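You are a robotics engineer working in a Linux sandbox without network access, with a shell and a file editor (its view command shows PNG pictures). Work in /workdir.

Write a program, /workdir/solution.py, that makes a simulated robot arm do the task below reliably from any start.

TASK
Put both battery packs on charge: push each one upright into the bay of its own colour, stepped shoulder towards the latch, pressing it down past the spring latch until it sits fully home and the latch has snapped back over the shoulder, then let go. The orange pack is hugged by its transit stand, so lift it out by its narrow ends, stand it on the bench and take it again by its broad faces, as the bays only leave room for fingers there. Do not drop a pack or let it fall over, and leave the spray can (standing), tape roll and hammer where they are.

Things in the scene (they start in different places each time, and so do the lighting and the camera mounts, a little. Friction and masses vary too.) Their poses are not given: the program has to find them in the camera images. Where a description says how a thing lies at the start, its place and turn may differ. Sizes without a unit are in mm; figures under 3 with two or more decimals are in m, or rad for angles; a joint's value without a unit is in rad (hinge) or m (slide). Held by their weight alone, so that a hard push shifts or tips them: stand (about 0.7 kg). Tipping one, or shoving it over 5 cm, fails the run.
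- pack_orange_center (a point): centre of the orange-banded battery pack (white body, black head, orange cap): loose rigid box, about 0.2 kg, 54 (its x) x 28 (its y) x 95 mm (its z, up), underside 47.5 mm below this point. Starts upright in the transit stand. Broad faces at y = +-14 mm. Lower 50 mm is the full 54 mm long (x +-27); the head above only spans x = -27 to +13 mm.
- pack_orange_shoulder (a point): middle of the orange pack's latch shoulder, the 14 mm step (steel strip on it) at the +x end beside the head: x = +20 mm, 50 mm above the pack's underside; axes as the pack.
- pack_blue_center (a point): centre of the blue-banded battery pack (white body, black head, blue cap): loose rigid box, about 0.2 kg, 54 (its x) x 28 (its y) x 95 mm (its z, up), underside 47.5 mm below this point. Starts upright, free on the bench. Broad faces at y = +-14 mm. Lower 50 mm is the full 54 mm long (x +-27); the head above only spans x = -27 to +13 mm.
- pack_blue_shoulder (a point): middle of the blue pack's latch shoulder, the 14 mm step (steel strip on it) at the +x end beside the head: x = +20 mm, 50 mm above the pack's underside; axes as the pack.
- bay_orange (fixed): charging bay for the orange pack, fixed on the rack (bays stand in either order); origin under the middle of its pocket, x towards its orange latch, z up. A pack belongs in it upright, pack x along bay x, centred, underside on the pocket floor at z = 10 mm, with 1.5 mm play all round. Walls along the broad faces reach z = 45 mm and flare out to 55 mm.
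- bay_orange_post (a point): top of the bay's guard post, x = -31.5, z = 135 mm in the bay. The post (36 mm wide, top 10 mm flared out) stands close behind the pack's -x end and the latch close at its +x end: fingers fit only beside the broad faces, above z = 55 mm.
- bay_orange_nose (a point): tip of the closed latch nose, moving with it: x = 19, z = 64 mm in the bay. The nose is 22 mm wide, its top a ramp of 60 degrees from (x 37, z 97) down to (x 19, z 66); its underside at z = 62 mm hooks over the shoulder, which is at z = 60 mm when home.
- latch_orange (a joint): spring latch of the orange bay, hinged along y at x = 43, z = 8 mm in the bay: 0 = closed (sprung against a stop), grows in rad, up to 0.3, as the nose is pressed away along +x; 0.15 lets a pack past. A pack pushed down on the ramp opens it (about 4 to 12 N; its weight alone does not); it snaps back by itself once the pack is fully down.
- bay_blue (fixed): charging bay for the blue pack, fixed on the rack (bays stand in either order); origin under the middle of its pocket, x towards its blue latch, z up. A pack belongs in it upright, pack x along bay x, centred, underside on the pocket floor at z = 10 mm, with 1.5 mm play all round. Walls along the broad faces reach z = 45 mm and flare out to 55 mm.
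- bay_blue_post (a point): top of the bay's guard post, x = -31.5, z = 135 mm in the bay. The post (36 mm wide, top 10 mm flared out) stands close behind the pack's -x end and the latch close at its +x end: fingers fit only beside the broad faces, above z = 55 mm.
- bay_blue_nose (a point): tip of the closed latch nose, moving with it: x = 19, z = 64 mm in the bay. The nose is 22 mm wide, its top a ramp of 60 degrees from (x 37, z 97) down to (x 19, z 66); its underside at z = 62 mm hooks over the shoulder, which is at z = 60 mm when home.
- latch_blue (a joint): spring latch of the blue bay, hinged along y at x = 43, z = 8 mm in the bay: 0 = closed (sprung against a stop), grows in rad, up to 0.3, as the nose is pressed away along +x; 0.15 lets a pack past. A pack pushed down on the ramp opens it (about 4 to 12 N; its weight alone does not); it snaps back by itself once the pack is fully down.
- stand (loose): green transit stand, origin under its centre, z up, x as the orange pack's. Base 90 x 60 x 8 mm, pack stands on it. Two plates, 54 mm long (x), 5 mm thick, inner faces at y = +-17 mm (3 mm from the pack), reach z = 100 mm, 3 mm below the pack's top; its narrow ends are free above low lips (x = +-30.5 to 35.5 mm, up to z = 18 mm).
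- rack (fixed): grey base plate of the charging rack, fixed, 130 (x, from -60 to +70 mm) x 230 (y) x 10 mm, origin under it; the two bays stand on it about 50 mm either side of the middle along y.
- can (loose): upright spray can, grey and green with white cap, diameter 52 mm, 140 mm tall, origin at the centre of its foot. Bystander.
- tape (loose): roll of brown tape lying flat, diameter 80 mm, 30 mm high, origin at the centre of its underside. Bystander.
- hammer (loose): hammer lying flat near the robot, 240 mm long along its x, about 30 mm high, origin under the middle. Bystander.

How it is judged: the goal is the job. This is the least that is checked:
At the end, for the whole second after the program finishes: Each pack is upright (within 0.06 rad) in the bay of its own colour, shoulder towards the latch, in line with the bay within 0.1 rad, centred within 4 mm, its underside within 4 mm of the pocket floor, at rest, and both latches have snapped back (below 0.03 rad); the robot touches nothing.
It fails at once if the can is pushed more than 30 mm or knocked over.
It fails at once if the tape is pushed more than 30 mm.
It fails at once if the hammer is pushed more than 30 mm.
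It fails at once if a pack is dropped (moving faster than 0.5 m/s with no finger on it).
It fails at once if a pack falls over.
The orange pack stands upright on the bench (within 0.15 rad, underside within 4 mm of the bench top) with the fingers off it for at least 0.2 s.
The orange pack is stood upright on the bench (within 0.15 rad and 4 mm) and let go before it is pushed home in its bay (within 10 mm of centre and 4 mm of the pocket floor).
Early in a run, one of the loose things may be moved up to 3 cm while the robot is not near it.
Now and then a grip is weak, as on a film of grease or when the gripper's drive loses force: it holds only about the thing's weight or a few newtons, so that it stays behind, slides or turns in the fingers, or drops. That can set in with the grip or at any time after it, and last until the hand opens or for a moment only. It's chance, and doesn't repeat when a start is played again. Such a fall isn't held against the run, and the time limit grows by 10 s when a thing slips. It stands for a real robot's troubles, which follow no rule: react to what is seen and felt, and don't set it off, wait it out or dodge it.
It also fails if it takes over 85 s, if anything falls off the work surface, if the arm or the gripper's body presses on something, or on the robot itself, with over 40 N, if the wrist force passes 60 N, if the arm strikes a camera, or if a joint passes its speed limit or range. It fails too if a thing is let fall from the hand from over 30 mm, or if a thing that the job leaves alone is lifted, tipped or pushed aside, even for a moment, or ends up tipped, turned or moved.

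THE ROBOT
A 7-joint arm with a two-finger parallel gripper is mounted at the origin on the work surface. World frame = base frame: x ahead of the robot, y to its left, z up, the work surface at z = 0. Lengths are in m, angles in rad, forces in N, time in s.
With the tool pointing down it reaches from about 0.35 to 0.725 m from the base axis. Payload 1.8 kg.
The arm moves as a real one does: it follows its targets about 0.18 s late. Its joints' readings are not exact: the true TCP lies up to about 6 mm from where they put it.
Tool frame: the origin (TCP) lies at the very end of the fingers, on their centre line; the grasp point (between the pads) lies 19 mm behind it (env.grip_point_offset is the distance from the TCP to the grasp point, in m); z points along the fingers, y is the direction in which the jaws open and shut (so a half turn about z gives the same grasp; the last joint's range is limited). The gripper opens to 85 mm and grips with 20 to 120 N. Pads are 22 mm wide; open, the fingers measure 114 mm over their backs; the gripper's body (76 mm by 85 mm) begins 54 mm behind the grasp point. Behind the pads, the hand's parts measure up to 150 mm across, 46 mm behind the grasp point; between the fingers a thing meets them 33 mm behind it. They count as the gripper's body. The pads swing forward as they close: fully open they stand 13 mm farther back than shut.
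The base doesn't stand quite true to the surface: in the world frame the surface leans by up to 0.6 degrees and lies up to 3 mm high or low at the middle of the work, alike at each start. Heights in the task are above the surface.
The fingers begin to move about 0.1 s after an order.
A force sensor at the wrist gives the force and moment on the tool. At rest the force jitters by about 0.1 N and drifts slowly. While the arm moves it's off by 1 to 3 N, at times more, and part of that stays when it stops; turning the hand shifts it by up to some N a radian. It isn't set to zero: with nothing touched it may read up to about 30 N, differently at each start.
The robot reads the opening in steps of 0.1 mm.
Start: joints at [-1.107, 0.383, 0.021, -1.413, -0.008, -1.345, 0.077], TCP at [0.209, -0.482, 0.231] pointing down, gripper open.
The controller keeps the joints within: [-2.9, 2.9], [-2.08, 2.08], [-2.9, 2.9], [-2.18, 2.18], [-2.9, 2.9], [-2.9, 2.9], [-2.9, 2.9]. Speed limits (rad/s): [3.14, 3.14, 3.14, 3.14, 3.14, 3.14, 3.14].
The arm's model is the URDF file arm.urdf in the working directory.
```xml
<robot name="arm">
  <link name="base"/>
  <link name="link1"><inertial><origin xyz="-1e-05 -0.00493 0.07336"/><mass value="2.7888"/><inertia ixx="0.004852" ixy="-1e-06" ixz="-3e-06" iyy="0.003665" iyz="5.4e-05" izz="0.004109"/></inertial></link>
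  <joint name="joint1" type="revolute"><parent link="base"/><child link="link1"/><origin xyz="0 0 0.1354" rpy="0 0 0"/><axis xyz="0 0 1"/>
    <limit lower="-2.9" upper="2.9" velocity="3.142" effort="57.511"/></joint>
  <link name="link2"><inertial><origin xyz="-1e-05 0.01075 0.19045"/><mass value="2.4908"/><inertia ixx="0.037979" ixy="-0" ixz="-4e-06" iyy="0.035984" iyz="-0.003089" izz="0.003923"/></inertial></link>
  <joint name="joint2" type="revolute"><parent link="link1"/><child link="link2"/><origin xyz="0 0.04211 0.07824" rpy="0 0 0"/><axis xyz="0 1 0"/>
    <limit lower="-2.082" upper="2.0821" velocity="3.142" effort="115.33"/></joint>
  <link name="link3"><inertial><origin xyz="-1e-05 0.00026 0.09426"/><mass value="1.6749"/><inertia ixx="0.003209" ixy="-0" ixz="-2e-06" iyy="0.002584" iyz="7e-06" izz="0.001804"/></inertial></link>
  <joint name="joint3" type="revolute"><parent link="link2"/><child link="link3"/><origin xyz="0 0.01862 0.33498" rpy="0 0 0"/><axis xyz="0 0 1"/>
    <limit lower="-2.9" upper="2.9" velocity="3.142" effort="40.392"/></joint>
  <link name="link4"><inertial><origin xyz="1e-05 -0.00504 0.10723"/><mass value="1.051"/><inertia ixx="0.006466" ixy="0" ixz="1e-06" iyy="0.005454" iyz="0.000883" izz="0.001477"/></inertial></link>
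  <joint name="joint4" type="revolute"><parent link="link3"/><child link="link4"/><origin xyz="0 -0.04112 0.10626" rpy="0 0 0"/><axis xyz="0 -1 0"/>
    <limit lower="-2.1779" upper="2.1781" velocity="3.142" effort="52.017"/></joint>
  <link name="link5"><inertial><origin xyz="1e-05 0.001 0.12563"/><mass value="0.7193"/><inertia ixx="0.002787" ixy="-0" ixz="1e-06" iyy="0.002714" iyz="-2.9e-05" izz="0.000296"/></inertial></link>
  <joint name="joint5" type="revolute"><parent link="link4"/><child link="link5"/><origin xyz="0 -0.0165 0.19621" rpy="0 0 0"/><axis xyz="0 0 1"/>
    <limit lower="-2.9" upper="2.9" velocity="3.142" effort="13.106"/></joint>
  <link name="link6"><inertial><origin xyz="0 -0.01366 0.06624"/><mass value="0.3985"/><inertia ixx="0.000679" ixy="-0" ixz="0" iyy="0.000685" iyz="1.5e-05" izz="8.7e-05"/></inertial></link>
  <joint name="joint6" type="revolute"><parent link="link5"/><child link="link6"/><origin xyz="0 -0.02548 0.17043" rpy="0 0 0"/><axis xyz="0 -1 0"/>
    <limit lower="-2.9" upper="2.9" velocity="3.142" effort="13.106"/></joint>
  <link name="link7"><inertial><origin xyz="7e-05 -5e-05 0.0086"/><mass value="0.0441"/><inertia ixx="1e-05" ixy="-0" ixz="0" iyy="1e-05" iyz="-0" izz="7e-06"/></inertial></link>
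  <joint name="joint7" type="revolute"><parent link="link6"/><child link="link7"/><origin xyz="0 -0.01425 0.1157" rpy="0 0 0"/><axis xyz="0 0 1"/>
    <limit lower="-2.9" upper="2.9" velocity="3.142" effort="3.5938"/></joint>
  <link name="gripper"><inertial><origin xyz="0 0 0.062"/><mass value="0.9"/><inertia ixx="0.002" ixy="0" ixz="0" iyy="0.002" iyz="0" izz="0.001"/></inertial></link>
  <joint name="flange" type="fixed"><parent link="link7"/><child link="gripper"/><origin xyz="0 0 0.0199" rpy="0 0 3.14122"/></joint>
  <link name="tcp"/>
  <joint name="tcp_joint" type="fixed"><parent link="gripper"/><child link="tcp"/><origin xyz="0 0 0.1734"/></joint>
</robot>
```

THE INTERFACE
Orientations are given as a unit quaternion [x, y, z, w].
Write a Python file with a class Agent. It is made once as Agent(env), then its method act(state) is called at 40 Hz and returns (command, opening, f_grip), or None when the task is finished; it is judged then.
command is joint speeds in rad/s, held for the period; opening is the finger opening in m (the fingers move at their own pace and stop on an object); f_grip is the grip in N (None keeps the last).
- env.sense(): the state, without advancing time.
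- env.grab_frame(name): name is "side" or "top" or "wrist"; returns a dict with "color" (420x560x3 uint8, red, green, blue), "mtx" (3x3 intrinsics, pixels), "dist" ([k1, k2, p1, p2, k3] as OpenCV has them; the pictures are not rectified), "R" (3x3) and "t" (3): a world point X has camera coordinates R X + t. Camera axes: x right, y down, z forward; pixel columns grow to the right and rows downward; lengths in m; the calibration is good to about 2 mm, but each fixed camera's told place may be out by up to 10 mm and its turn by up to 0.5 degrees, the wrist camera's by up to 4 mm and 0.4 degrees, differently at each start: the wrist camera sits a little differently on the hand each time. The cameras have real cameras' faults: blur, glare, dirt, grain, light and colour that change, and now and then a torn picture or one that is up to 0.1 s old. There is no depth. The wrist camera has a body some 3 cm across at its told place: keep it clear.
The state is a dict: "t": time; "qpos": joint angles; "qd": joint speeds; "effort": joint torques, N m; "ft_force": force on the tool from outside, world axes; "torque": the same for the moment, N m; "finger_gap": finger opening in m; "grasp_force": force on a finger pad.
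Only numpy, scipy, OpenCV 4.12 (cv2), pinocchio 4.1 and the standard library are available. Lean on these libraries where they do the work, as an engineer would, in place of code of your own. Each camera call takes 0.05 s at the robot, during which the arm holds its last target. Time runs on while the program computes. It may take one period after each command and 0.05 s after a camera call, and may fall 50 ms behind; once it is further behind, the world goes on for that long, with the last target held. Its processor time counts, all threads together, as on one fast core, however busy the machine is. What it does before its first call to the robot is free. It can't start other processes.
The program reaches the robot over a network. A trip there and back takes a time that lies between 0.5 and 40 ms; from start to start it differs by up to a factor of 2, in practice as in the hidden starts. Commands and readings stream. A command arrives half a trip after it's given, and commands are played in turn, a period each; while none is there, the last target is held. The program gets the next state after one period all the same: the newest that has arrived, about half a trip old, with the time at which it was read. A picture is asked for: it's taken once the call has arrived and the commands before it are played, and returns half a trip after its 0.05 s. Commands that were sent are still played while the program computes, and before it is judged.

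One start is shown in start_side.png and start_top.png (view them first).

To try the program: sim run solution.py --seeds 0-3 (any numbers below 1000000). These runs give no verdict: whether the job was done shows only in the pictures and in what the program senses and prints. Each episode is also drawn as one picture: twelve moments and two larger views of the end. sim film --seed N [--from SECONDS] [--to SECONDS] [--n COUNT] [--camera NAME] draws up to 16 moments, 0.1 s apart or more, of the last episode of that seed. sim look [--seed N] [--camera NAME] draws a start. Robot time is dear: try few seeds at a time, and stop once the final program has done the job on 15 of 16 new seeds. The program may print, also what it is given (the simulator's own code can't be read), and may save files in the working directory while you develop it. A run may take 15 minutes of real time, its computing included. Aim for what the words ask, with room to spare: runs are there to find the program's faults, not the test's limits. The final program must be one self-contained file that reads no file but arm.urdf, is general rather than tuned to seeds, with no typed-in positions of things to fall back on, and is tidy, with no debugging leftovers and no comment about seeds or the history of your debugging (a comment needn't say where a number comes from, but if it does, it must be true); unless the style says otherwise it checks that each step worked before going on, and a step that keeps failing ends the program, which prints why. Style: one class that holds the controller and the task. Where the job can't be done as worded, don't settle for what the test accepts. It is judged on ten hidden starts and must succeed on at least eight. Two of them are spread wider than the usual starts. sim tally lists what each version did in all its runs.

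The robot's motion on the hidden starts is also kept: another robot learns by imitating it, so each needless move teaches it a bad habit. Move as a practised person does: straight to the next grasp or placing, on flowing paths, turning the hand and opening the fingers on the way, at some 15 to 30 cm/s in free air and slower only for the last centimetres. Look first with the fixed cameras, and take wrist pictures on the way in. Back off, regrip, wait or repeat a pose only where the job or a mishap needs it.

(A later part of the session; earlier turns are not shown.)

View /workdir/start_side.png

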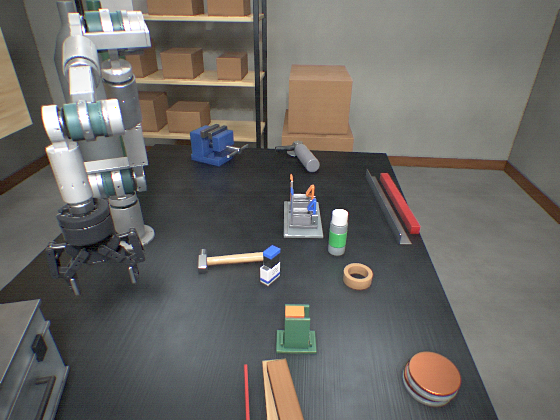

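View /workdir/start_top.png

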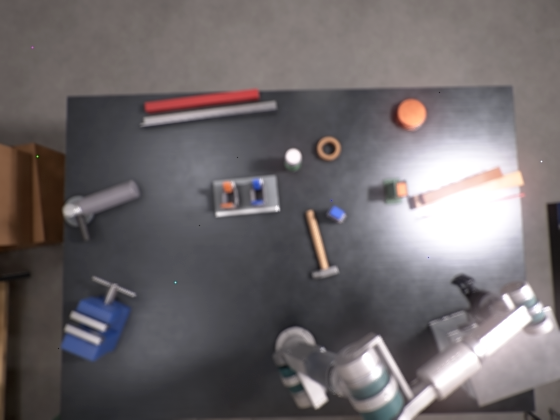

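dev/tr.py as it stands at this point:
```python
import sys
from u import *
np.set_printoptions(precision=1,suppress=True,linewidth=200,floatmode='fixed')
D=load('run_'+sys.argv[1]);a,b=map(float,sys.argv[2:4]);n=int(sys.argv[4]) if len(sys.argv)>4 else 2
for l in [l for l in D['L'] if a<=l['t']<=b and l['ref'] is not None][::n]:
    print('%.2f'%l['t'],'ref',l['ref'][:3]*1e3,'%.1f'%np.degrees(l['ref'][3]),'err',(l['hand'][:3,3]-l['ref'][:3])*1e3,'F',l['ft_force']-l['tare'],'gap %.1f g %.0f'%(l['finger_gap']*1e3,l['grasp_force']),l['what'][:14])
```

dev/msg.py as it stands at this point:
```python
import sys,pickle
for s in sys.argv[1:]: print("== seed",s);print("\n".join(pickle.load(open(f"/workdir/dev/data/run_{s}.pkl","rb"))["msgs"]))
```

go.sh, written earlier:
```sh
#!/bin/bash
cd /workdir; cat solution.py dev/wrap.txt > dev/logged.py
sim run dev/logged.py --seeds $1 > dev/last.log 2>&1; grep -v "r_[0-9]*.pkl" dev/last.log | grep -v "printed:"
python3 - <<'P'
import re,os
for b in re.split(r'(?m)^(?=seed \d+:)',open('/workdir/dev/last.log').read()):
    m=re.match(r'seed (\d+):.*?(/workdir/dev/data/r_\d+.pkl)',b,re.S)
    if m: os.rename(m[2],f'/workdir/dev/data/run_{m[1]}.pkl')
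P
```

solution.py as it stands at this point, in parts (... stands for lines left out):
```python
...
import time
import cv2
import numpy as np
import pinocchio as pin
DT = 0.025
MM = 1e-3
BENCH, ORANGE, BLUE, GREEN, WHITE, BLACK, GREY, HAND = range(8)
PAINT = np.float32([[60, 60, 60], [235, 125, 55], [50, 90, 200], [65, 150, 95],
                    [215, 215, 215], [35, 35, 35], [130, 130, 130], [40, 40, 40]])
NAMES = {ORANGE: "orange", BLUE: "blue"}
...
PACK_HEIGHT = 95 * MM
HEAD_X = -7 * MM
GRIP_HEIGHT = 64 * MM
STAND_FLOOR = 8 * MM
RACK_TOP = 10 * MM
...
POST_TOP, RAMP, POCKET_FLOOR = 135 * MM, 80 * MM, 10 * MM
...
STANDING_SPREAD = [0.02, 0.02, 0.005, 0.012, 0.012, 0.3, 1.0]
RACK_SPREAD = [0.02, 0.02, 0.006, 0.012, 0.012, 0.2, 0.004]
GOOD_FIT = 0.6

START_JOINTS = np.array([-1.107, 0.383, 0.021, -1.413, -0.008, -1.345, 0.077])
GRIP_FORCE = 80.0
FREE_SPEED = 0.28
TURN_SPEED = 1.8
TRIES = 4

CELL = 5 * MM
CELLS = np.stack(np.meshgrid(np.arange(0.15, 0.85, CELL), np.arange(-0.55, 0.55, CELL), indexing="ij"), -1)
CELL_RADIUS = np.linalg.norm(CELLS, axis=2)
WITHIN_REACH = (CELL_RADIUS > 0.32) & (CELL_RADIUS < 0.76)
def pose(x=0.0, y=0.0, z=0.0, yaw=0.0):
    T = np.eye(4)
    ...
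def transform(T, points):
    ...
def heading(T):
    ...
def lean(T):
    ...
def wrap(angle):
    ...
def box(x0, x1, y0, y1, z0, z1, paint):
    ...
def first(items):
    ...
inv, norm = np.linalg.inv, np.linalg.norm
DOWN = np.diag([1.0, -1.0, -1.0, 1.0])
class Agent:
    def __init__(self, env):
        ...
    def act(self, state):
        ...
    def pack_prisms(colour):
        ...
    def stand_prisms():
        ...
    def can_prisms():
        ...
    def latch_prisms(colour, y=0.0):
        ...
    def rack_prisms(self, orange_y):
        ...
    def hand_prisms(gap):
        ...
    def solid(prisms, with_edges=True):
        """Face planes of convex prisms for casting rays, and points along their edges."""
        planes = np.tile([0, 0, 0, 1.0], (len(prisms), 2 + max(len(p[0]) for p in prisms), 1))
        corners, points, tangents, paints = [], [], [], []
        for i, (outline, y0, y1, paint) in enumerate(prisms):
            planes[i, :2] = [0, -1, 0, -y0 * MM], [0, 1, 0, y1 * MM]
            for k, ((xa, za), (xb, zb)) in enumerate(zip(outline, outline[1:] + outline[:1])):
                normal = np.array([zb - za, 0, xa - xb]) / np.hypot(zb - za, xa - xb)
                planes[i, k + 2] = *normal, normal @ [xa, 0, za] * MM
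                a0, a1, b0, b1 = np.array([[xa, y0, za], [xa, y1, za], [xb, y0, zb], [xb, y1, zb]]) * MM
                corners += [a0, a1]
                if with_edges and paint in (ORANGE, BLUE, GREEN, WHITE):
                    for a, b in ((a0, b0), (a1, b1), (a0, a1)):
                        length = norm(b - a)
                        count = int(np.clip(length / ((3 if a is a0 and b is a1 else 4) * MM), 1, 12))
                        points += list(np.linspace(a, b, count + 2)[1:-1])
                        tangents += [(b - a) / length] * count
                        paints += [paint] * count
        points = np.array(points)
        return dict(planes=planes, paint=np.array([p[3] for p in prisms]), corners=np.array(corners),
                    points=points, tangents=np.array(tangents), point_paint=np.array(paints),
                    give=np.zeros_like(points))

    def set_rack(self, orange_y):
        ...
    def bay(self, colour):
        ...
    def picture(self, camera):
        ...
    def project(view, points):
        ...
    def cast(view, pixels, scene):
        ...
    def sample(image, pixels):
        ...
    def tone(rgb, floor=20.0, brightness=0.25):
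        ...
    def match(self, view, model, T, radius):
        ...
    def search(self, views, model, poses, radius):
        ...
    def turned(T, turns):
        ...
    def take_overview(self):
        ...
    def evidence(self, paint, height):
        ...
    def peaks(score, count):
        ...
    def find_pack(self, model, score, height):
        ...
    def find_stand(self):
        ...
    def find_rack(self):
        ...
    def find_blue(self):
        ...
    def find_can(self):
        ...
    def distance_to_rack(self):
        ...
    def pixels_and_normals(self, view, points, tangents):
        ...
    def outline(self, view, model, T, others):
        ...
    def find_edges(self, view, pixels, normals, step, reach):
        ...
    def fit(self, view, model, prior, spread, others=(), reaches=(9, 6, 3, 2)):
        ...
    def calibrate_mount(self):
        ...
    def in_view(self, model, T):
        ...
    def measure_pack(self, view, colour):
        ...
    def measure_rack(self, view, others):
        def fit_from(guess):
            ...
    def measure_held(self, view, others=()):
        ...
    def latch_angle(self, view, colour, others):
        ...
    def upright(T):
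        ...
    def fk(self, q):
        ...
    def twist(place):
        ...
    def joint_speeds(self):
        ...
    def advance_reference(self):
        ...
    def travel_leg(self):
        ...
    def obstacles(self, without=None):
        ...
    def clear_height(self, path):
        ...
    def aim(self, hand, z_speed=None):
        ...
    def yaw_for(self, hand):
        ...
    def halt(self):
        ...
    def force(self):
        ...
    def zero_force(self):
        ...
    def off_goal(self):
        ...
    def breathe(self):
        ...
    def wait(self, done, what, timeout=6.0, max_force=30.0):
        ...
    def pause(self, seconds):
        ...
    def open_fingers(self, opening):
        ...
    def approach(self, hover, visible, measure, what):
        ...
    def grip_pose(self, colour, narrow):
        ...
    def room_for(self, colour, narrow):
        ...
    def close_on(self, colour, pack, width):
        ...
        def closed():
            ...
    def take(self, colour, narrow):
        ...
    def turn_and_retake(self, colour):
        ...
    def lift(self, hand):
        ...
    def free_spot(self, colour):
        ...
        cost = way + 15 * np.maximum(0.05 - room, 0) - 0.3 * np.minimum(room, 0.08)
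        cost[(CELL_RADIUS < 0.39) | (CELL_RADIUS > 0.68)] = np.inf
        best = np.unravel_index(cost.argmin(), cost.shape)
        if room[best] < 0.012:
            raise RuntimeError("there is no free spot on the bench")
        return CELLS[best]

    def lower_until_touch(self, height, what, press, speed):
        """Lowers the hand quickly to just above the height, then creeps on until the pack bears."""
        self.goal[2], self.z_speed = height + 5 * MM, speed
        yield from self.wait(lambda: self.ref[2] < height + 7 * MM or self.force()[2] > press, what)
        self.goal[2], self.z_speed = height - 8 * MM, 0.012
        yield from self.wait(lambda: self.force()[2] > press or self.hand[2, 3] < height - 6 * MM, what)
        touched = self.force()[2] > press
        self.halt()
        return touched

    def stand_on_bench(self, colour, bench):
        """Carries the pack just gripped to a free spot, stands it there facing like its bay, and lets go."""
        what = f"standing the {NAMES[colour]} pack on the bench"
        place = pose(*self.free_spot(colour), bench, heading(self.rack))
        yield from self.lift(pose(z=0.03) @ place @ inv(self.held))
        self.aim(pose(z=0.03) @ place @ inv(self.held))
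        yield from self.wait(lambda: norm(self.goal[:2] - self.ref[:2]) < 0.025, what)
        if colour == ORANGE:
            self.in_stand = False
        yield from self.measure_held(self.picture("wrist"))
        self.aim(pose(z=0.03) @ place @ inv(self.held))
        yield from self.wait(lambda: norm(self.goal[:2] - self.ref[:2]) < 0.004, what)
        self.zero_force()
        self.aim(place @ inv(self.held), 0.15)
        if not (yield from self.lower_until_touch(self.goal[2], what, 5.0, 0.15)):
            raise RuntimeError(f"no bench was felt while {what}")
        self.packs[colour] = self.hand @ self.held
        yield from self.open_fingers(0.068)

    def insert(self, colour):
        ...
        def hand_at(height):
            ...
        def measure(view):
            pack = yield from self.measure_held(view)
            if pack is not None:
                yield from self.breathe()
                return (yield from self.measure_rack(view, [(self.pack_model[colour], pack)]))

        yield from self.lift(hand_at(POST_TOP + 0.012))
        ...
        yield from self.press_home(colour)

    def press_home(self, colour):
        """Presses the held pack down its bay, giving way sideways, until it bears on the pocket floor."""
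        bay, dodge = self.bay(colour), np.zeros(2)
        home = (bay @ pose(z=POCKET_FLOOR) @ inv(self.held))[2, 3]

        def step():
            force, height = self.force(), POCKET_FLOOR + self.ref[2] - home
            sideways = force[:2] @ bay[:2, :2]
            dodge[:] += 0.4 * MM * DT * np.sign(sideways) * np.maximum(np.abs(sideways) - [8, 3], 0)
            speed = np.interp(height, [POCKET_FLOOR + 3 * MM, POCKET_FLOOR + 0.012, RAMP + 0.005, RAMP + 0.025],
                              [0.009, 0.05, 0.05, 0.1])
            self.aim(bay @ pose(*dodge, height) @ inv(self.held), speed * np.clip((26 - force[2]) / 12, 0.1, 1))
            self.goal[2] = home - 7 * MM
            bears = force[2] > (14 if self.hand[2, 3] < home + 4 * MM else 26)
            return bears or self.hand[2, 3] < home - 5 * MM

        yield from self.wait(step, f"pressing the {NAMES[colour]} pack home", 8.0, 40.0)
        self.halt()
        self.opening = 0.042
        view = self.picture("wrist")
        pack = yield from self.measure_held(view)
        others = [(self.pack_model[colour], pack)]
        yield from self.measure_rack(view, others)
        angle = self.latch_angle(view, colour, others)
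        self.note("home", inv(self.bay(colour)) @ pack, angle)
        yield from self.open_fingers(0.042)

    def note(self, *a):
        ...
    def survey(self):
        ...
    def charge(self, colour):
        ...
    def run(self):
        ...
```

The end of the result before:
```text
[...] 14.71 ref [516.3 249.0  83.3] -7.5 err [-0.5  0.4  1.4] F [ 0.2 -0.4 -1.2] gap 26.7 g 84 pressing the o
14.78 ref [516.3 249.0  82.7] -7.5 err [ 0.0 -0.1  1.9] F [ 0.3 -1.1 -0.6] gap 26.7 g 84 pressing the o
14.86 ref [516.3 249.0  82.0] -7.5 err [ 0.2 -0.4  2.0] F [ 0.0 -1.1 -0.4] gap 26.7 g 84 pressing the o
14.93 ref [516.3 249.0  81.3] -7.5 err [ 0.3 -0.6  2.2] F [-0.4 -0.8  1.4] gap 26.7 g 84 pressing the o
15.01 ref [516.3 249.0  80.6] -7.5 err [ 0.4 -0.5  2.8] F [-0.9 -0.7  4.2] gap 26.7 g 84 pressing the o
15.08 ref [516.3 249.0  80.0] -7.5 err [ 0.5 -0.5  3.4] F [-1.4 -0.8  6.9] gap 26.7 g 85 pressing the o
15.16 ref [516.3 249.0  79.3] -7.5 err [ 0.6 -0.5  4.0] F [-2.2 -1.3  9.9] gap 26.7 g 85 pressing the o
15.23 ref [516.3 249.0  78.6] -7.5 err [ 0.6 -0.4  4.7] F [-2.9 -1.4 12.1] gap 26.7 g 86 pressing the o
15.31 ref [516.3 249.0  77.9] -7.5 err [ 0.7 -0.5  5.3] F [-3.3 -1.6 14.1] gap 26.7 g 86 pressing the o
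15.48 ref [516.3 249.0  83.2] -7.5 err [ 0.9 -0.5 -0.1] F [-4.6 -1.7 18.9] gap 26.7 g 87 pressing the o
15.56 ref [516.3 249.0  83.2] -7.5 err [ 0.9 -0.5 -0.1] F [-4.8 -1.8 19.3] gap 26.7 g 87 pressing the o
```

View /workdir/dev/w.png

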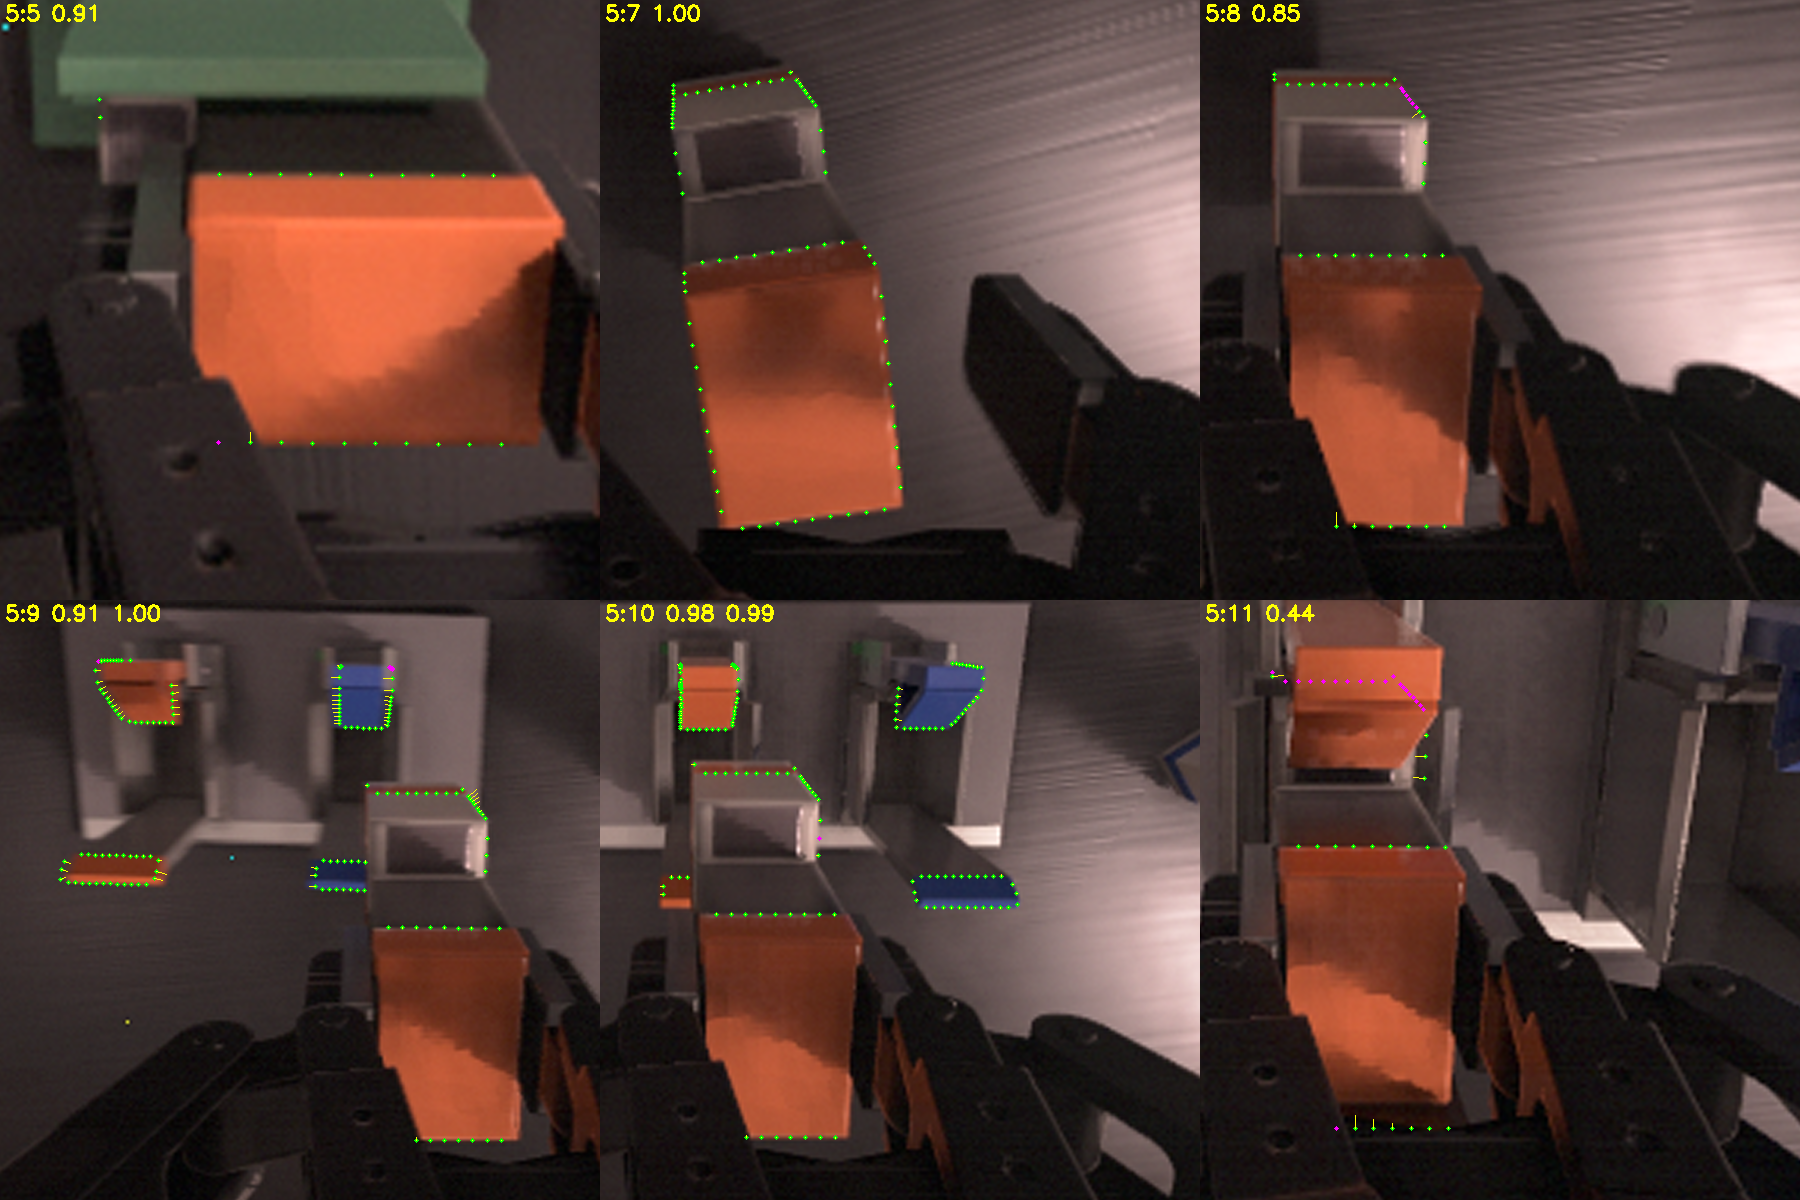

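```bash
cd /workdir; python3 dev/tr.py 5 8.8 11.3 3; python3 - <<'E'
s=open('solution.py').read()
s=s.replace("if with_edges and paint in (ORANGE, BLUE, GREEN, WHITE):","if with_edges and paint not in (GREY, HAND):")
s=s.replace('''        self.goal[2], self.z_speed = height + 5 * MM, speed
        yield from self.wait(lambda: self.ref[2] < height + 7 * MM or self.force()[2] > press, what)
        self.goal[2], self.z_speed = height - 8 * MM, 0.012
        yield from self.wait(lambda: self.force()[2] > press or self.hand[2, 3] < height - 6 * MM, what)
        touched = self.force()[2] > press
        self.halt()
        return touched
''','''        def step():
            self.goal[2] = height - 0.012
            self.z_speed = np.interp(self.ref[2] - height, [3 * MM, 0.03], [CREEP, 0.16])
            bearing = 4.5 if self.hand[2, 3] < height + 8 * MM else 8.0
            return self.force()[2] > bearing or self.hand[2, 3] < height - 9 * MM

        yield from self.wait(step, what)
        self.halt()
        return self.hand[2, 3] > height - 9 * MM
''').replace("def lower_until_touch(self, height, what, press, speed):","def lower_until_touch(self, height, what):").replace("what, 5.0, 0.15)","what)").replace("TURN_SPEED = 1.8","CREEP = 0.014\nTURN_SPEED = 1.8")
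s=s.replace('''[POCKET_FLOOR + 3 * MM, POCKET_FLOOR + 0.012, RAMP + 0.005, RAMP + 0.025],
                              [0.009, 0.05, 0.05, 0.1])''','''[POCKET_FLOOR + 2 * MM, POCKET_FLOOR + 0.012, RAMP + 0.005, RAMP + 0.025],
                              [CREEP, 0.06, 0.06, 0.1])''')
s=s.replace('''        pack = yield from self.measure_held(view)
        others = [(self.pack_model[colour], pack)]
        yield from self.measure_rack(view, others)
        angle = self.latch_angle(view, colour, others)
        self.note("home", inv(self.bay(colour)) @ pack, angle)
''','''        yield from self.measure_held(view, [(self.rack_model, self.rack)])
        pack = view["hand"] @ self.held
        angle = self.latch_angle(view, colour, [(self.pack_model[colour], pack)])
        self.note("home", inv(self.bay(colour)) @ pack, angle)
''')
open('solution.py','w').write(s)
E
dev/go.sh 0-3; python3 dev/msg.py 0 1 2 3
```

```text
8.80 ref [ 420.5 -189.6   62.6] -6.6 err [-3.9  1.0 -1.8] F [-1.0 -0.8 -3.4] gap 61.0 g 0 turning the ha
8.88 ref [ 420.6 -189.6   62.6] -6.5 err [-2.8  0.8 -1.4] F [-0.9 -1.4 -2.8] gap 49.9 g 0 turning the ha
8.95 ref [ 420.6 -189.6   62.6] -6.5 err [-1.9  0.6 -1.0] F [-1.2 -1.2 -3.2] gap 46.0 g 0 closing the fi
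9.03 ref [ 420.6 -189.6   62.6] -6.5 err [-1.3  0.6 -0.8] F [-1.5 -1.4 -3.3] gap 46.0 g 0 closing the fi
9.10 ref [ 420.6 -189.6   62.6] -6.5 err [-0.9  0.5 -0.6] F [-1.6 -1.5 -3.4] gap 38.9 g 0 closing the fi
9.18 ref [ 420.6 -189.6   62.6] -6.5 err [-0.7  0.3 -0.5] F [-0.9  0.2  1.5] gap 27.8 g 9 closing the fi
9.25 ref [ 420.6 -189.6   63.3] -6.5 err [ 0.3  0.0 -0.9] F [-1.1 -1.5 -3.1] gap 27.0 g 80 lifting the pa
9.32 ref [ 420.6 -189.6   69.5] -6.5 err [ 0.2  0.1 -7.1] F [-0.8 -1.2 -3.1] gap 27.0 g 80 lifting the pa
9.40 ref [ 420.6 -189.6   81.9] -6.5 err [  0.2   0.1 -19.5] F [-0.8 -1.3 -3.0] gap 27.0 g 80 lifting the pa
9.47 ref [ 420.6 -189.6   99.8] -6.5 err [ -0.3   0.6 -36.9] F [-1.4 -2.0 -6.0] gap 27.0 g 80 lifting the pa
9.55 ref [ 420.8 -189.0  118.6] -6.4 err [ -2.3   1.1 -50.0] F [-0.7 -1.4 -6.9] gap 27.0 g 80 lifting the pa
9.72 ref [ 421.8 -184.1  137.3] -6.1 err [ -2.4  -4.5 -38.4] F [ 0.7 -1.0 -4.2] gap 27.8 g 17 carrying the o
9.79 ref [ 423.9 -174.2  156.1] -6.0 err [ -3.7 -14.6 -44.6] F [-0.5 -3.1 -3.6] gap 26.7 g 72 carrying the o
9.87 ref [ 427.1 -159.3  174.8] -6.0 err [ -6.5 -28.1 -53.8] F [-1.3 -1.5 -5.6] gap 26.7 g 84 carrying the o
9.94 ref [ 431.2 -139.8  193.6] -6.0 err [-10.4 -43.6 -58.8] F [-2.8 -1.9 -6.3] gap 26.7 g 84 carrying the o
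10.02 ref [ 435.5 -119.2  212.3] -6.0 err [-13.0 -55.4 -61.2] F [-1.9 -2.3 -4.0] gap 26.7 g 84 carrying the o
10.09 ref [439.9 -98.7 230.0] -6.0 err [-14.8 -63.2 -61.2] F [-1.8 -1.9 -3.6] gap 26.7 g 84 carrying the o
10.17 ref [444.2 -78.2 243.4] -6.0 err [-15.5 -67.0 -56.3] F [-2.3 -1.8 -3.5] gap 26.7 g 84 carrying the o
10.24 ref [448.6 -57.6 251.2] -6.0 err [-14.8 -67.6 -45.9] F [-2.0 -4.0 -6.0] gap 26.7 g 84 carrying the o
10.32 ref [452.9 -37.1 253.9] -6.0 err [-13.5 -65.6 -32.2] F [-2.2  1.2 -4.2] gap 26.7 g 84 carrying the o
10.39 ref [457.3 -16.5 255.0] -6.0 err [-13.6 -64.7 -20.2] F [-2.1 -2.3 -4.4] gap 26.7 g 84 carrying the o
10.47 ref [461.6   4.0 255.4] -6.0 err [-13.8 -64.1 -12.2] F [-1.1  0.3 -5.5] gap 26.7 g 84 carrying the o
10.54 ref [466.0  24.6 255.6] -6.0 err [-14.3 -65.0  -7.0] F [-0.7 -2.0 -5.2] gap 26.7 g 84 carrying the o
10.62 ref [470.3  45.1 255.7] -6.0 err [-14.6 -65.8  -3.0] F [-0.8 -0.7 -5.6] gap 26.7 g 84 carrying the o
10.69 ref [474.7  65.7 255.7] -6.0 err [-14.9 -65.8  -1.4] F [-3.1 -1.2 -5.9] gap 26.7 g 84 carrying the o
10.77 ref [479.0  86.2 255.8] -6.0 err [-15.1 -66.0  -0.6] F [ 0.9 -0.2 -6.3] gap 26.7 g 84 carrying the o
10.84 ref [483.4 106.7 255.8] -6.0 err [-15.1 -66.2  -0.2] F [-0.7 -0.9 -6.3] gap 26.7 g 84 carrying the o
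10.92 ref [487.7 127.3 255.8] -6.0 err [-15.2 -66.3  -0.0] F [-2.1 -1.3 -3.8] gap 26.7 g 84 carrying the o
10.99 ref [492.1 147.8 255.8] -6.0 err [-15.2 -66.4   0.1] F [-1.5 -1.5 -4.2] gap 26.7 g 84 carrying the o
11.07 ref [496.4 168.4 255.8] -6.0 err [-15.3 -66.4   0.1] F [ 0.7  0.1 -4.0] gap 26.7 g 84 carrying the o
11.14 ref [500.7 188.9 255.8] -6.0 err [-15.3 -66.5   0.1] F [ 1.0  0.2 -5.3] gap 26.7 g 84 carrying the o
seed 0: ran (20.33 s, 0.1 s of it while the program computed)
  peaks (forces smoothed over 0.04 s; joint_speed as a share of its limit): {'wrist_N': 18.55, 'joint_speed': 0.7}
    Giving up: no steady view while reaching for the blue pack
seed 1: ran (26.09 s, 0.08 s of it while the program computed)
  peaks (forces smoothed over 0.04 s; joint_speed as a share of its limit): {'wrist_N': 33.91, 'joint_speed': 0.59}
seed 2: ran (21.24 s)
  peaks (forces smoothed over 0.04 s; joint_speed as a share of its limit): {'wrist_N': 23.23, 'joint_speed': 0.59}
    Giving up: the pack slides in the fingers
seed 3: ran (31.43 s, 0.08 s of it while the program computed)
  peaks (forces smoothed over 0.04 s; joint_speed as a share of its limit): {'wrist_N': 18.43, 'joint_speed': 0.59}
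seed 0 drawn, picture: /workdir/pics/film_25_0.png
seed 1 drawn, picture: /workdir/pics/film_25_1.png
seed 2 drawn, picture: /workdir/pics/film_25_2.png
seed 3 drawn, picture: /workdir/pics/film_25_3.png
4 run
== seed 0
1.00 reaching for the orange pack
2.02   fit 3 stand q=0.95 [504.1, -339.2, 5.4, 0.3, -0.2, 24.9] give 0.0000 off 134.8 z 183
2.69   fit 4 stand q=0.94 [503.0, -341.1, 6.4, 0.4, 0.5, 25.1] give 0.0000 off 7.9 z 144
3.59 closing the fingers
3.94 lifting the pack
4.32   fit 5 orange(hand) q=0.87 [-0.3, 6.5, -65.8, 0.7, 0.4, 90.0] give 0.0000 off 317.4 z 84
4.32 standing the orange pack on the bench
5.71   fit 6 orange(hand) q=0.99 [0.6, 6.7, -65.2, 0.4, 0.2, 90.1] give 0.0000 off 81.6 z 156
7.28 opening the fingers
7.50 turning the hand round the orange pack
8.70   fit 7 orange q=1.00 [476.2, -54.4, -2.5, -0.4, 0.6, -16.6] give 0.0000 off 10.8 z 60
9.10 closing the fingers
9.45 lifting the pack
9.80   fit 8 orange(hand) q=0.98 [1.2, -0.3, -64.4, -0.2, 0.6, 0.1] give 0.0000 off 203.6 z 74
9.80 carrying the orange pack to its bay
10.47   fit 9 orange(hand) q=0.98 [1.3, -0.4, -64.7, -0.2, 0.4, 0.2] give 0.0000 off 134.0 z 211
10.58   fit 9 rack q=0.95 [586.9, 170.3, 7.9, -0.0, 0.3, -17.9] give 0.0008 off 107.8 z 235
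11.13   fit 10 orange(hand) q=0.83 [1.3, -0.0, -64.5, -0.2, 0.6, 0.3] give 0.0000 off 7.5 z 250
11.25   fit 10 rack q=0.98 [587.4, 171.0, 5.9, -0.1, 0.1, -17.9] give 0.0000 off 4.1 z 243
11.25 pressing the orange pack home
14.07   fit 11 orange(hand) q=0.88 [-0.4, 0.8, -64.8, -0.3, 1.5, 0.3] give 0.0000 off 1.9 z 79
14.07   fit 11 other q=0.59 [572.2, 123.9, 6.0, -0.0, 0.1, -17.9] give 0.0112 off 1.9 z 79
14.07 home [-0.1, -0.9, 8.5, -0.3, 0.6, 0.2] 0.011
14.07 opening the fingers
14.88 reaching for the blue pack
16.21   fit 14 blue q=0.73 [584.6, -140.9, -3.7, 0.5, 0.7, 60.1] give 0.0000 off 38.6 z 150
16.36   fit 14 blue q=0.48 [578.8, -150.8, -1.1, -0.3, -0.0, -120.2] give 0.0000 off 13.7 z 144
16.61   fit 14 blue q=0.48 [578.8, -150.8, -1.1, -0.3, -0.0, -120.2] give 0.0000 off 3.1 z 131
16.73   fit 15 blue q=0.71 [585.2, -139.5, 3.7, 0.2, -1.0, 61.6] give 0.0000 off 7.8 z 119
16.88   fit 15 blue q=0.39 [579.3, -150.2, 0.1, -0.3, 0.0, -119.1] give 0.0000 off 3.8 z 113
17.05   fit 15 blue q=0.31 [576.8, -155.6, -2.3, -0.1, 0.0, -120.1] give 0.0000 off 1.3 z 109
17.07   fit 16 blue q=0.35 [585.2, -139.2, 3.5, 0.1, -0.0, 61.8] give 0.0000 off 1.7 z 108
17.22   fit 16 blue q=0.26 [580.7, -147.7, 4.3, 0.0, 0.0, -118.1] give 0.0000 off 1.9 z 106
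17.39   fit 16 blue q=0.26 [580.7, -147.7, 4.3, 0.0, 0.0, -118.1] give 0.0000 off 2.2 z 105
17.42   fit 17 blue q=0.58 [585.6, -138.2, 8.1, -0.1, -0.8, 62.0] give 0.0000 off 2.5 z 106
17.58   fit 17 blue q=0.21 [580.6, -148.6, 2.7, 0.1, 0.0, -118.0] give 0.0000 off 2.9 z 108
17.81   fit 17 blue q=0.21 [580.6, -148.6, 2.7, 0.1, 0.0, -118.0] give 0.0000 off 1.3 z 110
17.83   fit 18 blue q=0.55 [584.6, -137.2, 9.9, 0.0, -0.8, 60.9] give 0.0000 off 1.2 z 110
18.01   fit 18 blue q=0.35 [579.5, -150.0, 0.3, -0.3, 0.0, -118.9] give 0.0000 off 0.8 z 110
18.21   fit 18 blue q=0.35 [579.5, -150.0, 0.3, -0.3, 0.0, -118.9] give 0.0000 off 0.6 z 110
18.23   fit 19 blue q=0.60 [584.9, -137.9, 8.7, -0.2, -0.8, 60.6] give 0.0000 off 0.5 z 110
18.40   fit 19 blue q=0.39 [579.3, -150.8, -0.7, -0.3, 0.0, -119.6] give 0.0000 off 0.4 z 110
18.60   fit 19 blue q=0.39 [579.3, -150.8, -0.7, -0.3, 0.0, -119.6] give 0.0000 off 0.4 z 110
18.62   fit 20 blue q=0.59 [585.1, -138.0, 8.5, -0.3, -0.8, 60.8] give 0.0000 off 0.4 z 110
18.77   fit 20 blue q=0.34 [577.6, -154.0, 2.7, -0.3, 0.0, -119.5] give 0.0000 off 0.4 z 110
18.94   fit 20 blue q=0.34 [577.6, -154.0, 2.7, -0.3, 0.0, -119.5] give 0.0000 off 0.2 z 110
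18.99 mount [2.8, -1.8, 2.4, 0.0, 0.0, 0.0] half spacing -49.197
== seed 1
0.97 reaching for the orange pack
2.52   fit 3 stand q=0.98 [580.7, -329.1, 2.7, 0.7, 0.2, -25.2] give 0.0000 off 55.9 z 163
2.98   fit 4 stand q=0.86 [572.9, -333.2, 4.6, 0.3, 0.5, -25.0] give 0.0000 off 7.0 z 139
3.36   fit 5 stand q=0.84 [572.8, -333.6, 5.1, 0.1, 0.5, -25.1] give 0.0000 off 7.4 z 117
4.19 closing the fingers
4.52 lifting the pack
4.89   fit 6 orange(hand) q=0.86 [-1.8, 6.4, -66.5, -0.1, 0.5, 90.0] give 0.0000 off 387.0 z 83
4.89 standing the orange pack on the bench
6.53   fit 7 orange(hand) q=0.84 [-0.3, 6.3, -64.6, -0.5, 0.5, 90.2] give 0.0000 off 76.5 z 178
8.13 opening the fingers
8.33 turning the hand round the orange pack
9.51   fit 8 orange q=0.75 [515.6, 30.2, -3.3, -0.0, 1.0, 15.8] give 0.0000 off 11.4 z 59
9.64   fit 8 orange q=0.51 [502.8, 26.8, -2.8, -0.0, -0.6, -164.5] give 0.0000 off 6.3 z 59
9.79   fit 8 orange q=0.50 [502.9, 26.7, -2.8, 0.0, -0.6, -164.4] give 0.0000 off 4.1 z 59
9.92 closing the fingers
10.24 lifting the pack
10.59   fit 9 orange(hand) q=0.71 [1.7, 0.5, -64.4, -0.1, 0.9, 0.1] give 0.0000 off 185.9 z 75
10.70   fit 9 orange(hand) q=0.71 [1.6, 0.4, -64.5, -0.1, 0.9, 0.1] give 0.0000 off 185.8 z 97
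10.72   fit 9 orange(hand) q=0.70 [1.7, 0.5, -64.2, -0.1, 1.0, 0.1] give 0.0000 off 185.4 z 102
10.75   fit 9 orange(hand) q=0.71 [1.6, 0.4, -64.7, -0.0, 0.8, 0.1] give 0.0000 off 184.9 z 106
10.78   fit 9 orange(hand) q=0.67 [4.0, 0.8, -50.7, -0.0, 3.6, -0.0] give 0.0000 off 184.5 z 109
10.80   fit 9 orange(hand) q=0.66 [-1.5, 0.1, -84.1, 0.0, -3.0, 0.0] give 0.0000 off 184.1 z 112
10.82   fit 9 orange(hand) q=0.58 [5.0, 0.5, -45.2, -0.0, 4.5, 0.0] give 0.0000 off 183.7 z 116
10.85 carrying the orange pack to its bay
11.22   fit 10 orange(hand) q=0.57 [1.7, 0.6, -64.0, -0.0, 1.1, 0.1] give 0.0000 off 124.7 z 205
11.33   fit 10 orange(hand) q=0.59 [1.6, 0.6, -64.3, -0.0, 1.1, 0.1] give 0.0000 off 104.4 z 230
11.33   fit 10 orange(hand) q=0.58 [1.8, 0.6, -63.3, -0.1, 1.3, 0.1] give 0.0000 off 104.4 z 230
11.36   fit 10 orange(hand) q=0.61 [1.6, 0.6, -64.6, -0.0, 1.0, 0.1] give 0.0000 off 99.8 z 234
11.36   fit 10 orange(hand) q=0.62 [3.9, 0.7, -51.2, -0.0, 3.6, 0.1] give 0.0000 off 99.8 z 234
11.38   fit 10 orange(hand) q=0.60 [-1.7, 0.6, -85.1, -0.0, -3.1, 0.1] give 0.0000 off 95.1 z 238
11.38   fit 10 orange(hand) q=0.43 [6.1, 0.7, -45.1, -0.0, 4.0, 0.1] give 0.0000 off 95.1 z 238
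11.41   fit 10 rack q=0.99 [551.3, 253.5, 8.8, -0.0, 0.6, 16.4] give -0.0009 off 90.1 z 241
11.86   fit 11 orange(hand) q=0.84 [3.3, 0.5, -54.0, -0.1, 3.2, 0.2] give 0.0000 off 7.1 z 240
11.97   fit 11 rack q=0.97 [552.2, 253.4, 7.5, 0.1, 0.1, 16.1] give -0.0002 off 3.4 z 233
11.97 pressing the orange pack home
13.67   fit 12 orange(hand) q=0.61 [0.8, 1.8, -55.9, -0.3, 4.3, 0.1] give 0.0000 off 3.8 z 112
13.78   fit 12 orange(hand) q=0.83 [-0.8, 0.7, -61.9, -0.2, 3.4, 0.1] give 0.0000 off 3.9 z 109
13.78   fit 12 other q=0.73 [566.5, 204.5, 7.4, 0.1, 0.1, 16.1] give 0.1718 off 3.9 z 109
13.78 home [0.6, -1.2, 42.2, -0.4, -0.3, 0.0] 0.172
13.78 opening the fingers
14.36 reaching for the blue pack
16.11   fit 15 blue q=0.62 [594.8, -164.4, 2.4, 0.1, -0.4, -172.7] give 0.0000 off 135.9 z 156
16.24   fit 15 blue q=0.63 [594.8, -164.5, 2.4, 0.1, -0.4, -172.9] give 0.0000 off 99.3 z 153
16.47   fit 15 blue q=0.63 [594.8, -164.5, 2.4, 0.1, -0.4, -172.9] give 0.0000 off 55.8 z 149
16.77   fit 16 blue q=0.98 [596.3, -162.8, -0.5, -0.2, 0.2, -172.4] give 0.0000 off 7.0 z 139
17.68 closing the fingers
18.00 lifting the pack
18.38   fit 17 blue(hand) q=1.00 [0.9, 0.3, -66.7, -0.3, -0.5, 0.1] give 0.0000 off 584.4 z 79
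18.38 carrying the blue pack to its bay
20.18   fit 18 blue(hand) q=0.67 [0.8, -0.4, -65.5, -0.3, -0.1, 0.1] give 0.0000 off 138.7 z 255
20.29   fit 18 blue(hand) q=0.67 [0.7, -0.4, -66.0, -0.4, -0.2, 0.1] give 0.0000 off 102.0 z 255
20.29   fit 18 blue(hand) q=0.67 [0.8, -0.4, -65.3, -0.3, -0.0, 0.1] give 0.0000 off 102.0 z 255
20.32   fit 18 blue(hand) q=0.67 [0.6, -0.4, -66.6, -0.4, -0.3, 0.1] give 0.0000 off 93.7 z 255
20.32   fit 18 blue(hand) q=0.76 [0.9, 0.5, -64.8, -0.3, 0.1, 0.1] give 0.0000 off 93.7 z 255
20.34   fit 18 rack q=0.97 [552.0, 253.8, 5.5, -0.0, 0.3, 16.5] give 0.0000 off 85.7 z 255
20.74   fit 19 blue(hand) q=0.84 [0.5, 0.7, -66.8, -0.2, -0.3, 0.1] give 0.0000 off 6.9 z 248
20.85   fit 19 rack q=0.92 [552.8, 254.2, 6.8, -0.0, -0.0, 16.5] give -0.0003 off 2.5 z 242
20.85 pressing the blue pack home
23.70   fit 20 blue(hand) q=0.42 [-1.7, -0.6, -64.8, -0.0, 1.7, 0.1] give 0.0000 off 0.9 z 82
23.81   fit 20 blue(hand) q=0.36 [-1.4, 0.7, -73.8, -0.2, -1.2, 0.1] give 0.0000 off 0.9 z 82
23.83   fit 20 blue(hand) q=0.38 [0.1, -0.4, -58.1, -0.1, 2.7, 0.1] give 0.0000 off 0.9 z 82
23.86   fit 20 blue(hand) q=0.18 [2.9, -3.0, -82.2, -0.0, 0.7, 0.0] give 0.0000 off 0.9 z 82
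23.88   fit 20 blue(hand) q=0.33 [1.8, 0.4, -52.2, -0.1, 3.3, 0.1] give 0.0000 off 0.9 z 82
23.91   fit 20 blue(hand) q=0.50 [-7.7, 0.7, -88.1, -0.2, -1.6, 0.1] give 0.0000 off 0.9 z 82
23.93   fit 20 blue(hand) q=0.00 [0.5, 0.7, -44.8, -0.2, -0.3, 0.1] give 0.0000 off 1.0 z 81
23.96   fit 20 other q=0.31 [538.2, 303.3, 6.7, -0.0, -0.0, 16.5] give 0.0241 off 1.9 z 80
23.96 home [-7.4, -1.0, -13.1, -0.3, -1.5, 0.2] inf
23.96 opening the fingers
24.03 leaving
24.76 mount [2.0, 2.0, 1.5, 0.0, 0.0, 0.0] half spacing -51.246
== seed 2
0.93 reaching for the orange pack
2.08   fit 3 stand q=0.69 [519.5, -320.4, 5.0, 0.4, -0.2, 32.0] give 0.0000 off 133.6 z 178
2.23   fit 3 stand q=0.90 [517.6, -321.9, 6.5, 0.6, 0.3, 32.3] give 0.0000 off 94.0 z 170
2.65   fit 4 stand q=0.84 [516.8, -322.2, 5.0, 0.1, 0.9, 32.1] give 0.0000 off 6.2 z 147
3.62 closing the fingers
3.97 lifting the pack
4.34   fit 5 orange(hand) q=0.86 [-0.1, 6.1, -64.9, 0.4, 0.7, 89.8] give 0.0000 off 362.1 z 83
4.34 standing the orange pack on the bench
5.89   fit 6 orange(hand) q=0.98 [0.5, 6.1, -64.7, 0.0, 0.6, 89.8] give 0.0000 off 79.3 z 153
7.59 opening the fingers
7.82 turning the hand round the orange pack
9.02   fit 7 orange q=0.99 [566.8, 0.5, -3.5, -0.4, 0.4, -16.7] give 0.0000 off 10.8 z 58
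9.43 closing the fingers
9.78 lifting the pack
10.13   fit 8 orange(hand) q=1.00 [1.2, -0.7, -64.0, -0.3, 0.4, 0.1] give 0.0000 off 191.3 z 72
10.13 carrying the orange pack to its bay
11.07   fit 9 orange(hand) q=0.97 [1.2, -0.8, -64.2, -0.3, 0.3, 0.1] give 0.0000 off 66.4 z 251
11.19   fit 9 rack q=0.88 [486.4, 214.0, 5.7, -0.1, 0.1, -16.2] give 0.0003 off 32.9 z 255
11.49   fit 10 orange(hand) q=0.92 [1.1, -0.8, -64.1, -0.3, 0.3, 0.1] give 0.0000 off 7.5 z 250
11.62   fit 10 rack q=1.00 [485.9, 214.4, 3.7, -0.1, 0.0, -15.8] give -0.0004 off 5.3 z 239
11.62 pressing the orange pack home
14.14   fit 11 orange(hand) q=0.77 [0.1, -2.0, -64.1, -0.2, 1.0, 0.1] give 0.0000 off 0.4 z 80
14.14   fit 11 other q=0.78 [472.3, 166.2, 3.7, -0.2, 0.0, -15.8] give 0.0059 off 0.4 z 80
14.14 home [-0.5, -1.8, 12.2, 0.0, 0.5, -0.1] 0.006
14.14 opening the fingers
14.95 reaching for the blue pack
16.15   fit 14 blue q=0.08 [449.0, -129.8, 0.1, -0.0, -0.1, 13.7] give 0.0000 off 100.4 z 156
16.29   fit 14 blue q=0.16 [452.8, -76.0, -0.1, 0.0, 0.0, -171.4] give 0.0000 off 59.3 z 151
16.54   fit 14 blue q=0.31 [454.5, -75.2, -0.4, -0.0, 0.2, 98.8] give 0.0000 off 25.6 z 145
16.57   fit 15 blue q=0.38 [448.9, -132.9, 0.9, 0.1, 0.0, 23.5] give 0.0000 off 22.3 z 144
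16.72   fit 15 blue q=0.49 [445.8, -134.4, 3.0, -0.1, -0.4, 23.3] give 0.0000 off 1.9 z 136
16.97   fit 15 blue q=0.32 [437.6, -137.7, 3.2, 0.1, 0.1, -156.4] give 0.0000 off 6.5 z 119
16.99   fit 16 blue q=0.67 [446.9, -134.2, -1.3, -0.1, 0.4, 24.4] give 0.0000 off 6.3 z 117
17.17   fit 16 blue q=0.74 [446.8, -133.8, -1.1, 0.1, 0.5, 24.0] give 0.0000 off 0.6 z 110
17.42   fit 16 blue q=0.74 [446.8, -133.8, -1.1, 0.1, 0.5, 24.0] give 0.0000 off 0.7 z 107
17.77   fit 17 blue q=0.64 [447.5, -134.0, -1.9, -0.0, 0.1, 24.7] give 0.0000 off 6.7 z 116
17.91   fit 17 blue q=0.64 [447.5, -134.0, -1.9, -0.0, 0.1, 24.7] give 0.0000 off 1.5 z 119
18.16   fit 17 blue q=0.64 [447.5, -134.0, -1.9, -0.0, 0.1, 24.7] give 0.0000 off 0.1 z 113
18.88 closing the fingers
19.23 lifting the pack
19.61   fit 18 blue(hand) q=0.56 [4.4, 0.4, -72.3, -0.1, -0.8, 0.1] give 0.0000 off 428.4 z 78
19.73   fit 18 blue(hand) q=0.45 [1.1, 0.2, -83.2, -0.1, 2.7, 0.1] give 0.0000 off 429.0 z 103
19.75   fit 18 blue(hand) q=0.30 [6.6, 2.7, -62.1, -0.0, -0.4, 0.2] give 0.0000 off 428.7 z 108
19.77   fit 18 blue(hand) q=0.61 [0.6, -0.0, -86.1, 0.0, 1.4, 0.1] give 0.0000 off 428.2 z 112
19.80   fit 18 blue(hand) q=0.04 [-0.7, 0.7, -48.5, 0.1, -0.0, 0.2] give 0.0000 off 427.4 z 115
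19.82   fit 18 blue(hand) q=0.59 [0.6, -0.4, -88.5, 0.1, 0.2, 0.1] give 0.0000 off 426.6 z 118
19.85   fit 18 blue(hand) q=0.29 [0.8, 0.9, -42.6, 0.0, 0.0, 0.1] give 0.0000 off 425.9 z 121
19.90 mount [4.1, -0.8, 0.3, -0.0, -0.0, 0.0] half spacing -50.404
== seed 3
1.07 reaching for the orange pack
2.82   fit 3 stand q=0.99 [589.4, -225.2, 5.5, 0.2, 0.3, -14.3] give 0.0000 off 69.6 z 164
3.26   fit 4 stand q=0.97 [590.0, -226.0, 5.4, -0.1, 0.7, -14.9] give 0.0000 off 5.4 z 145
4.15 closing the fingers
4.50 lifting the pack
4.88   fit 5 orange(hand) q=0.86 [-2.5, 5.6, -67.0, -0.4, 0.6, 90.0] give 0.0000 off 281.8 z 82
4.88 standing the orange pack on the bench
6.20   fit 6 orange(hand) q=0.99 [-2.2, 6.0, -66.6, -0.5, 0.6, 90.0] give 0.0000 off 76.8 z 161
7.88 opening the fingers
8.10 turning the hand round the orange pack
9.28   fit 7 orange q=1.00 [521.0, 39.7, -3.5, -0.2, 0.7, 5.5] give 0.0000 off 11.9 z 58
9.67 closing the fingers
10.02 lifting the pack
10.37   fit 8 orange(hand) q=1.00 [1.5, -0.4, -64.2, -0.1, 0.7, -0.0] give 0.0000 off 184.2 z 73
10.37 carrying the orange pack to its bay
11.01   fit 9 orange(hand) q=0.99 [1.6, -0.5, -64.2, -0.2, 0.7, -0.1] give 0.0000 off 125.5 z 203
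11.12   fit 9 rack q=0.93 [549.9, 276.2, 6.8, -0.2, 0.6, 5.4] give -0.0009 off 104.1 z 229
11.72   fit 10 orange(hand) q=0.90 [1.3, -0.4, -64.0, -0.2, 1.0, -0.0] give 0.0000 off 7.9 z 250
11.85   fit 10 rack q=0.91 [550.6, 276.5, 5.3, -0.1, 0.1, 5.2] give 0.0000 off 1.7 z 242
11.85 pressing the orange pack home
14.70   fit 11 orange(hand) q=0.85 [-1.2, 0.4, -65.1, -0.3, 2.3, -0.0] give 0.0000 off 1.3 z 79
14.70   fit 11 other q=0.76 [555.2, 225.7, 5.3, -0.0, 0.1, 5.2] give 0.0138 off 1.3 z 79
14.70 home [-1.8, 1.1, 8.2, -0.4, 1.0, 0.4] 0.014
14.70 opening the fingers
15.48 reaching for the blue pack
16.46   fit 14 blue q=0.81 [657.7, -18.5, -3.4, 0.1, -0.2, -63.0] give 0.0000 off 139.0 z 169
17.07   fit 15 blue q=0.82 [657.1, -17.0, -3.1, 0.2, 0.2, -61.5] give 0.0000 off 7.5 z 166
18.43 closing the fingers
18.77 lifting the pack
19.18   fit 16 blue(hand) q=0.90 [-0.2, -6.9, -65.9, -1.4, -0.0, -90.2] give 0.0000 off 152.2 z 78
19.18 standing the blue pack on the bench
20.27   fit 17 blue(hand) q=0.81 [0.0, -6.9, -65.0, -1.5, -0.2, -90.3] give 0.0000 off 83.1 z 201
21.92 opening the fingers
22.14 turning the hand round the blue pack
23.34   fit 18 blue q=0.92 [566.2, 44.2, -5.2, 0.1, 0.2, 4.4] give 0.0000 off 11.9 z 59
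23.78 closing the fingers
24.13 lifting the pack
24.51   fit 19 blue(hand) q=1.00 [1.9, -0.2, -62.9, 0.2, 0.6, -0.0] give 0.0000 off 284.1 z 75
24.51 carrying the blue pack to its bay
25.50   fit 20 blue(hand) q=0.97 [1.7, -0.3, -62.4, 0.1, 1.1, -0.0] give 0.0000 off 138.2 z 248
25.62   fit 20 rack q=0.89 [550.4, 277.0, 5.0, -0.1, 0.2, 5.3] give -0.0004 off 102.6 z 250
26.25   fit 21 blue(hand) q=0.98 [1.7, -0.2, -61.9, 0.1, 1.2, -0.0] give 0.0000 off 6.7 z 241
26.38   fit 21 rack q=0.96 [551.2, 276.6, 4.0, -0.2, -0.0, 5.2] give 0.0003 off 2.6 z 231
26.38 pressing the blue pack home
29.02   fit 22 blue(hand) q=0.85 [-0.9, 1.0, -62.5, -0.1, 3.0, -0.0] give 0.0000 off 1.1 z 77
29.02   fit 22 other q=0.67 [546.6, 327.5, 3.8, -0.2, -0.1, 5.2] give 0.0054 off 1.1 z 77
29.02 home [-2.1, 1.6, 10.9, -0.4, 1.5, 0.4] 0.005
29.02 opening the fingers
29.34 leaving
30.09 mount [0.2, -0.2, 3.0, -0.0, 0.0, 0.0] half spacing -51.322
```

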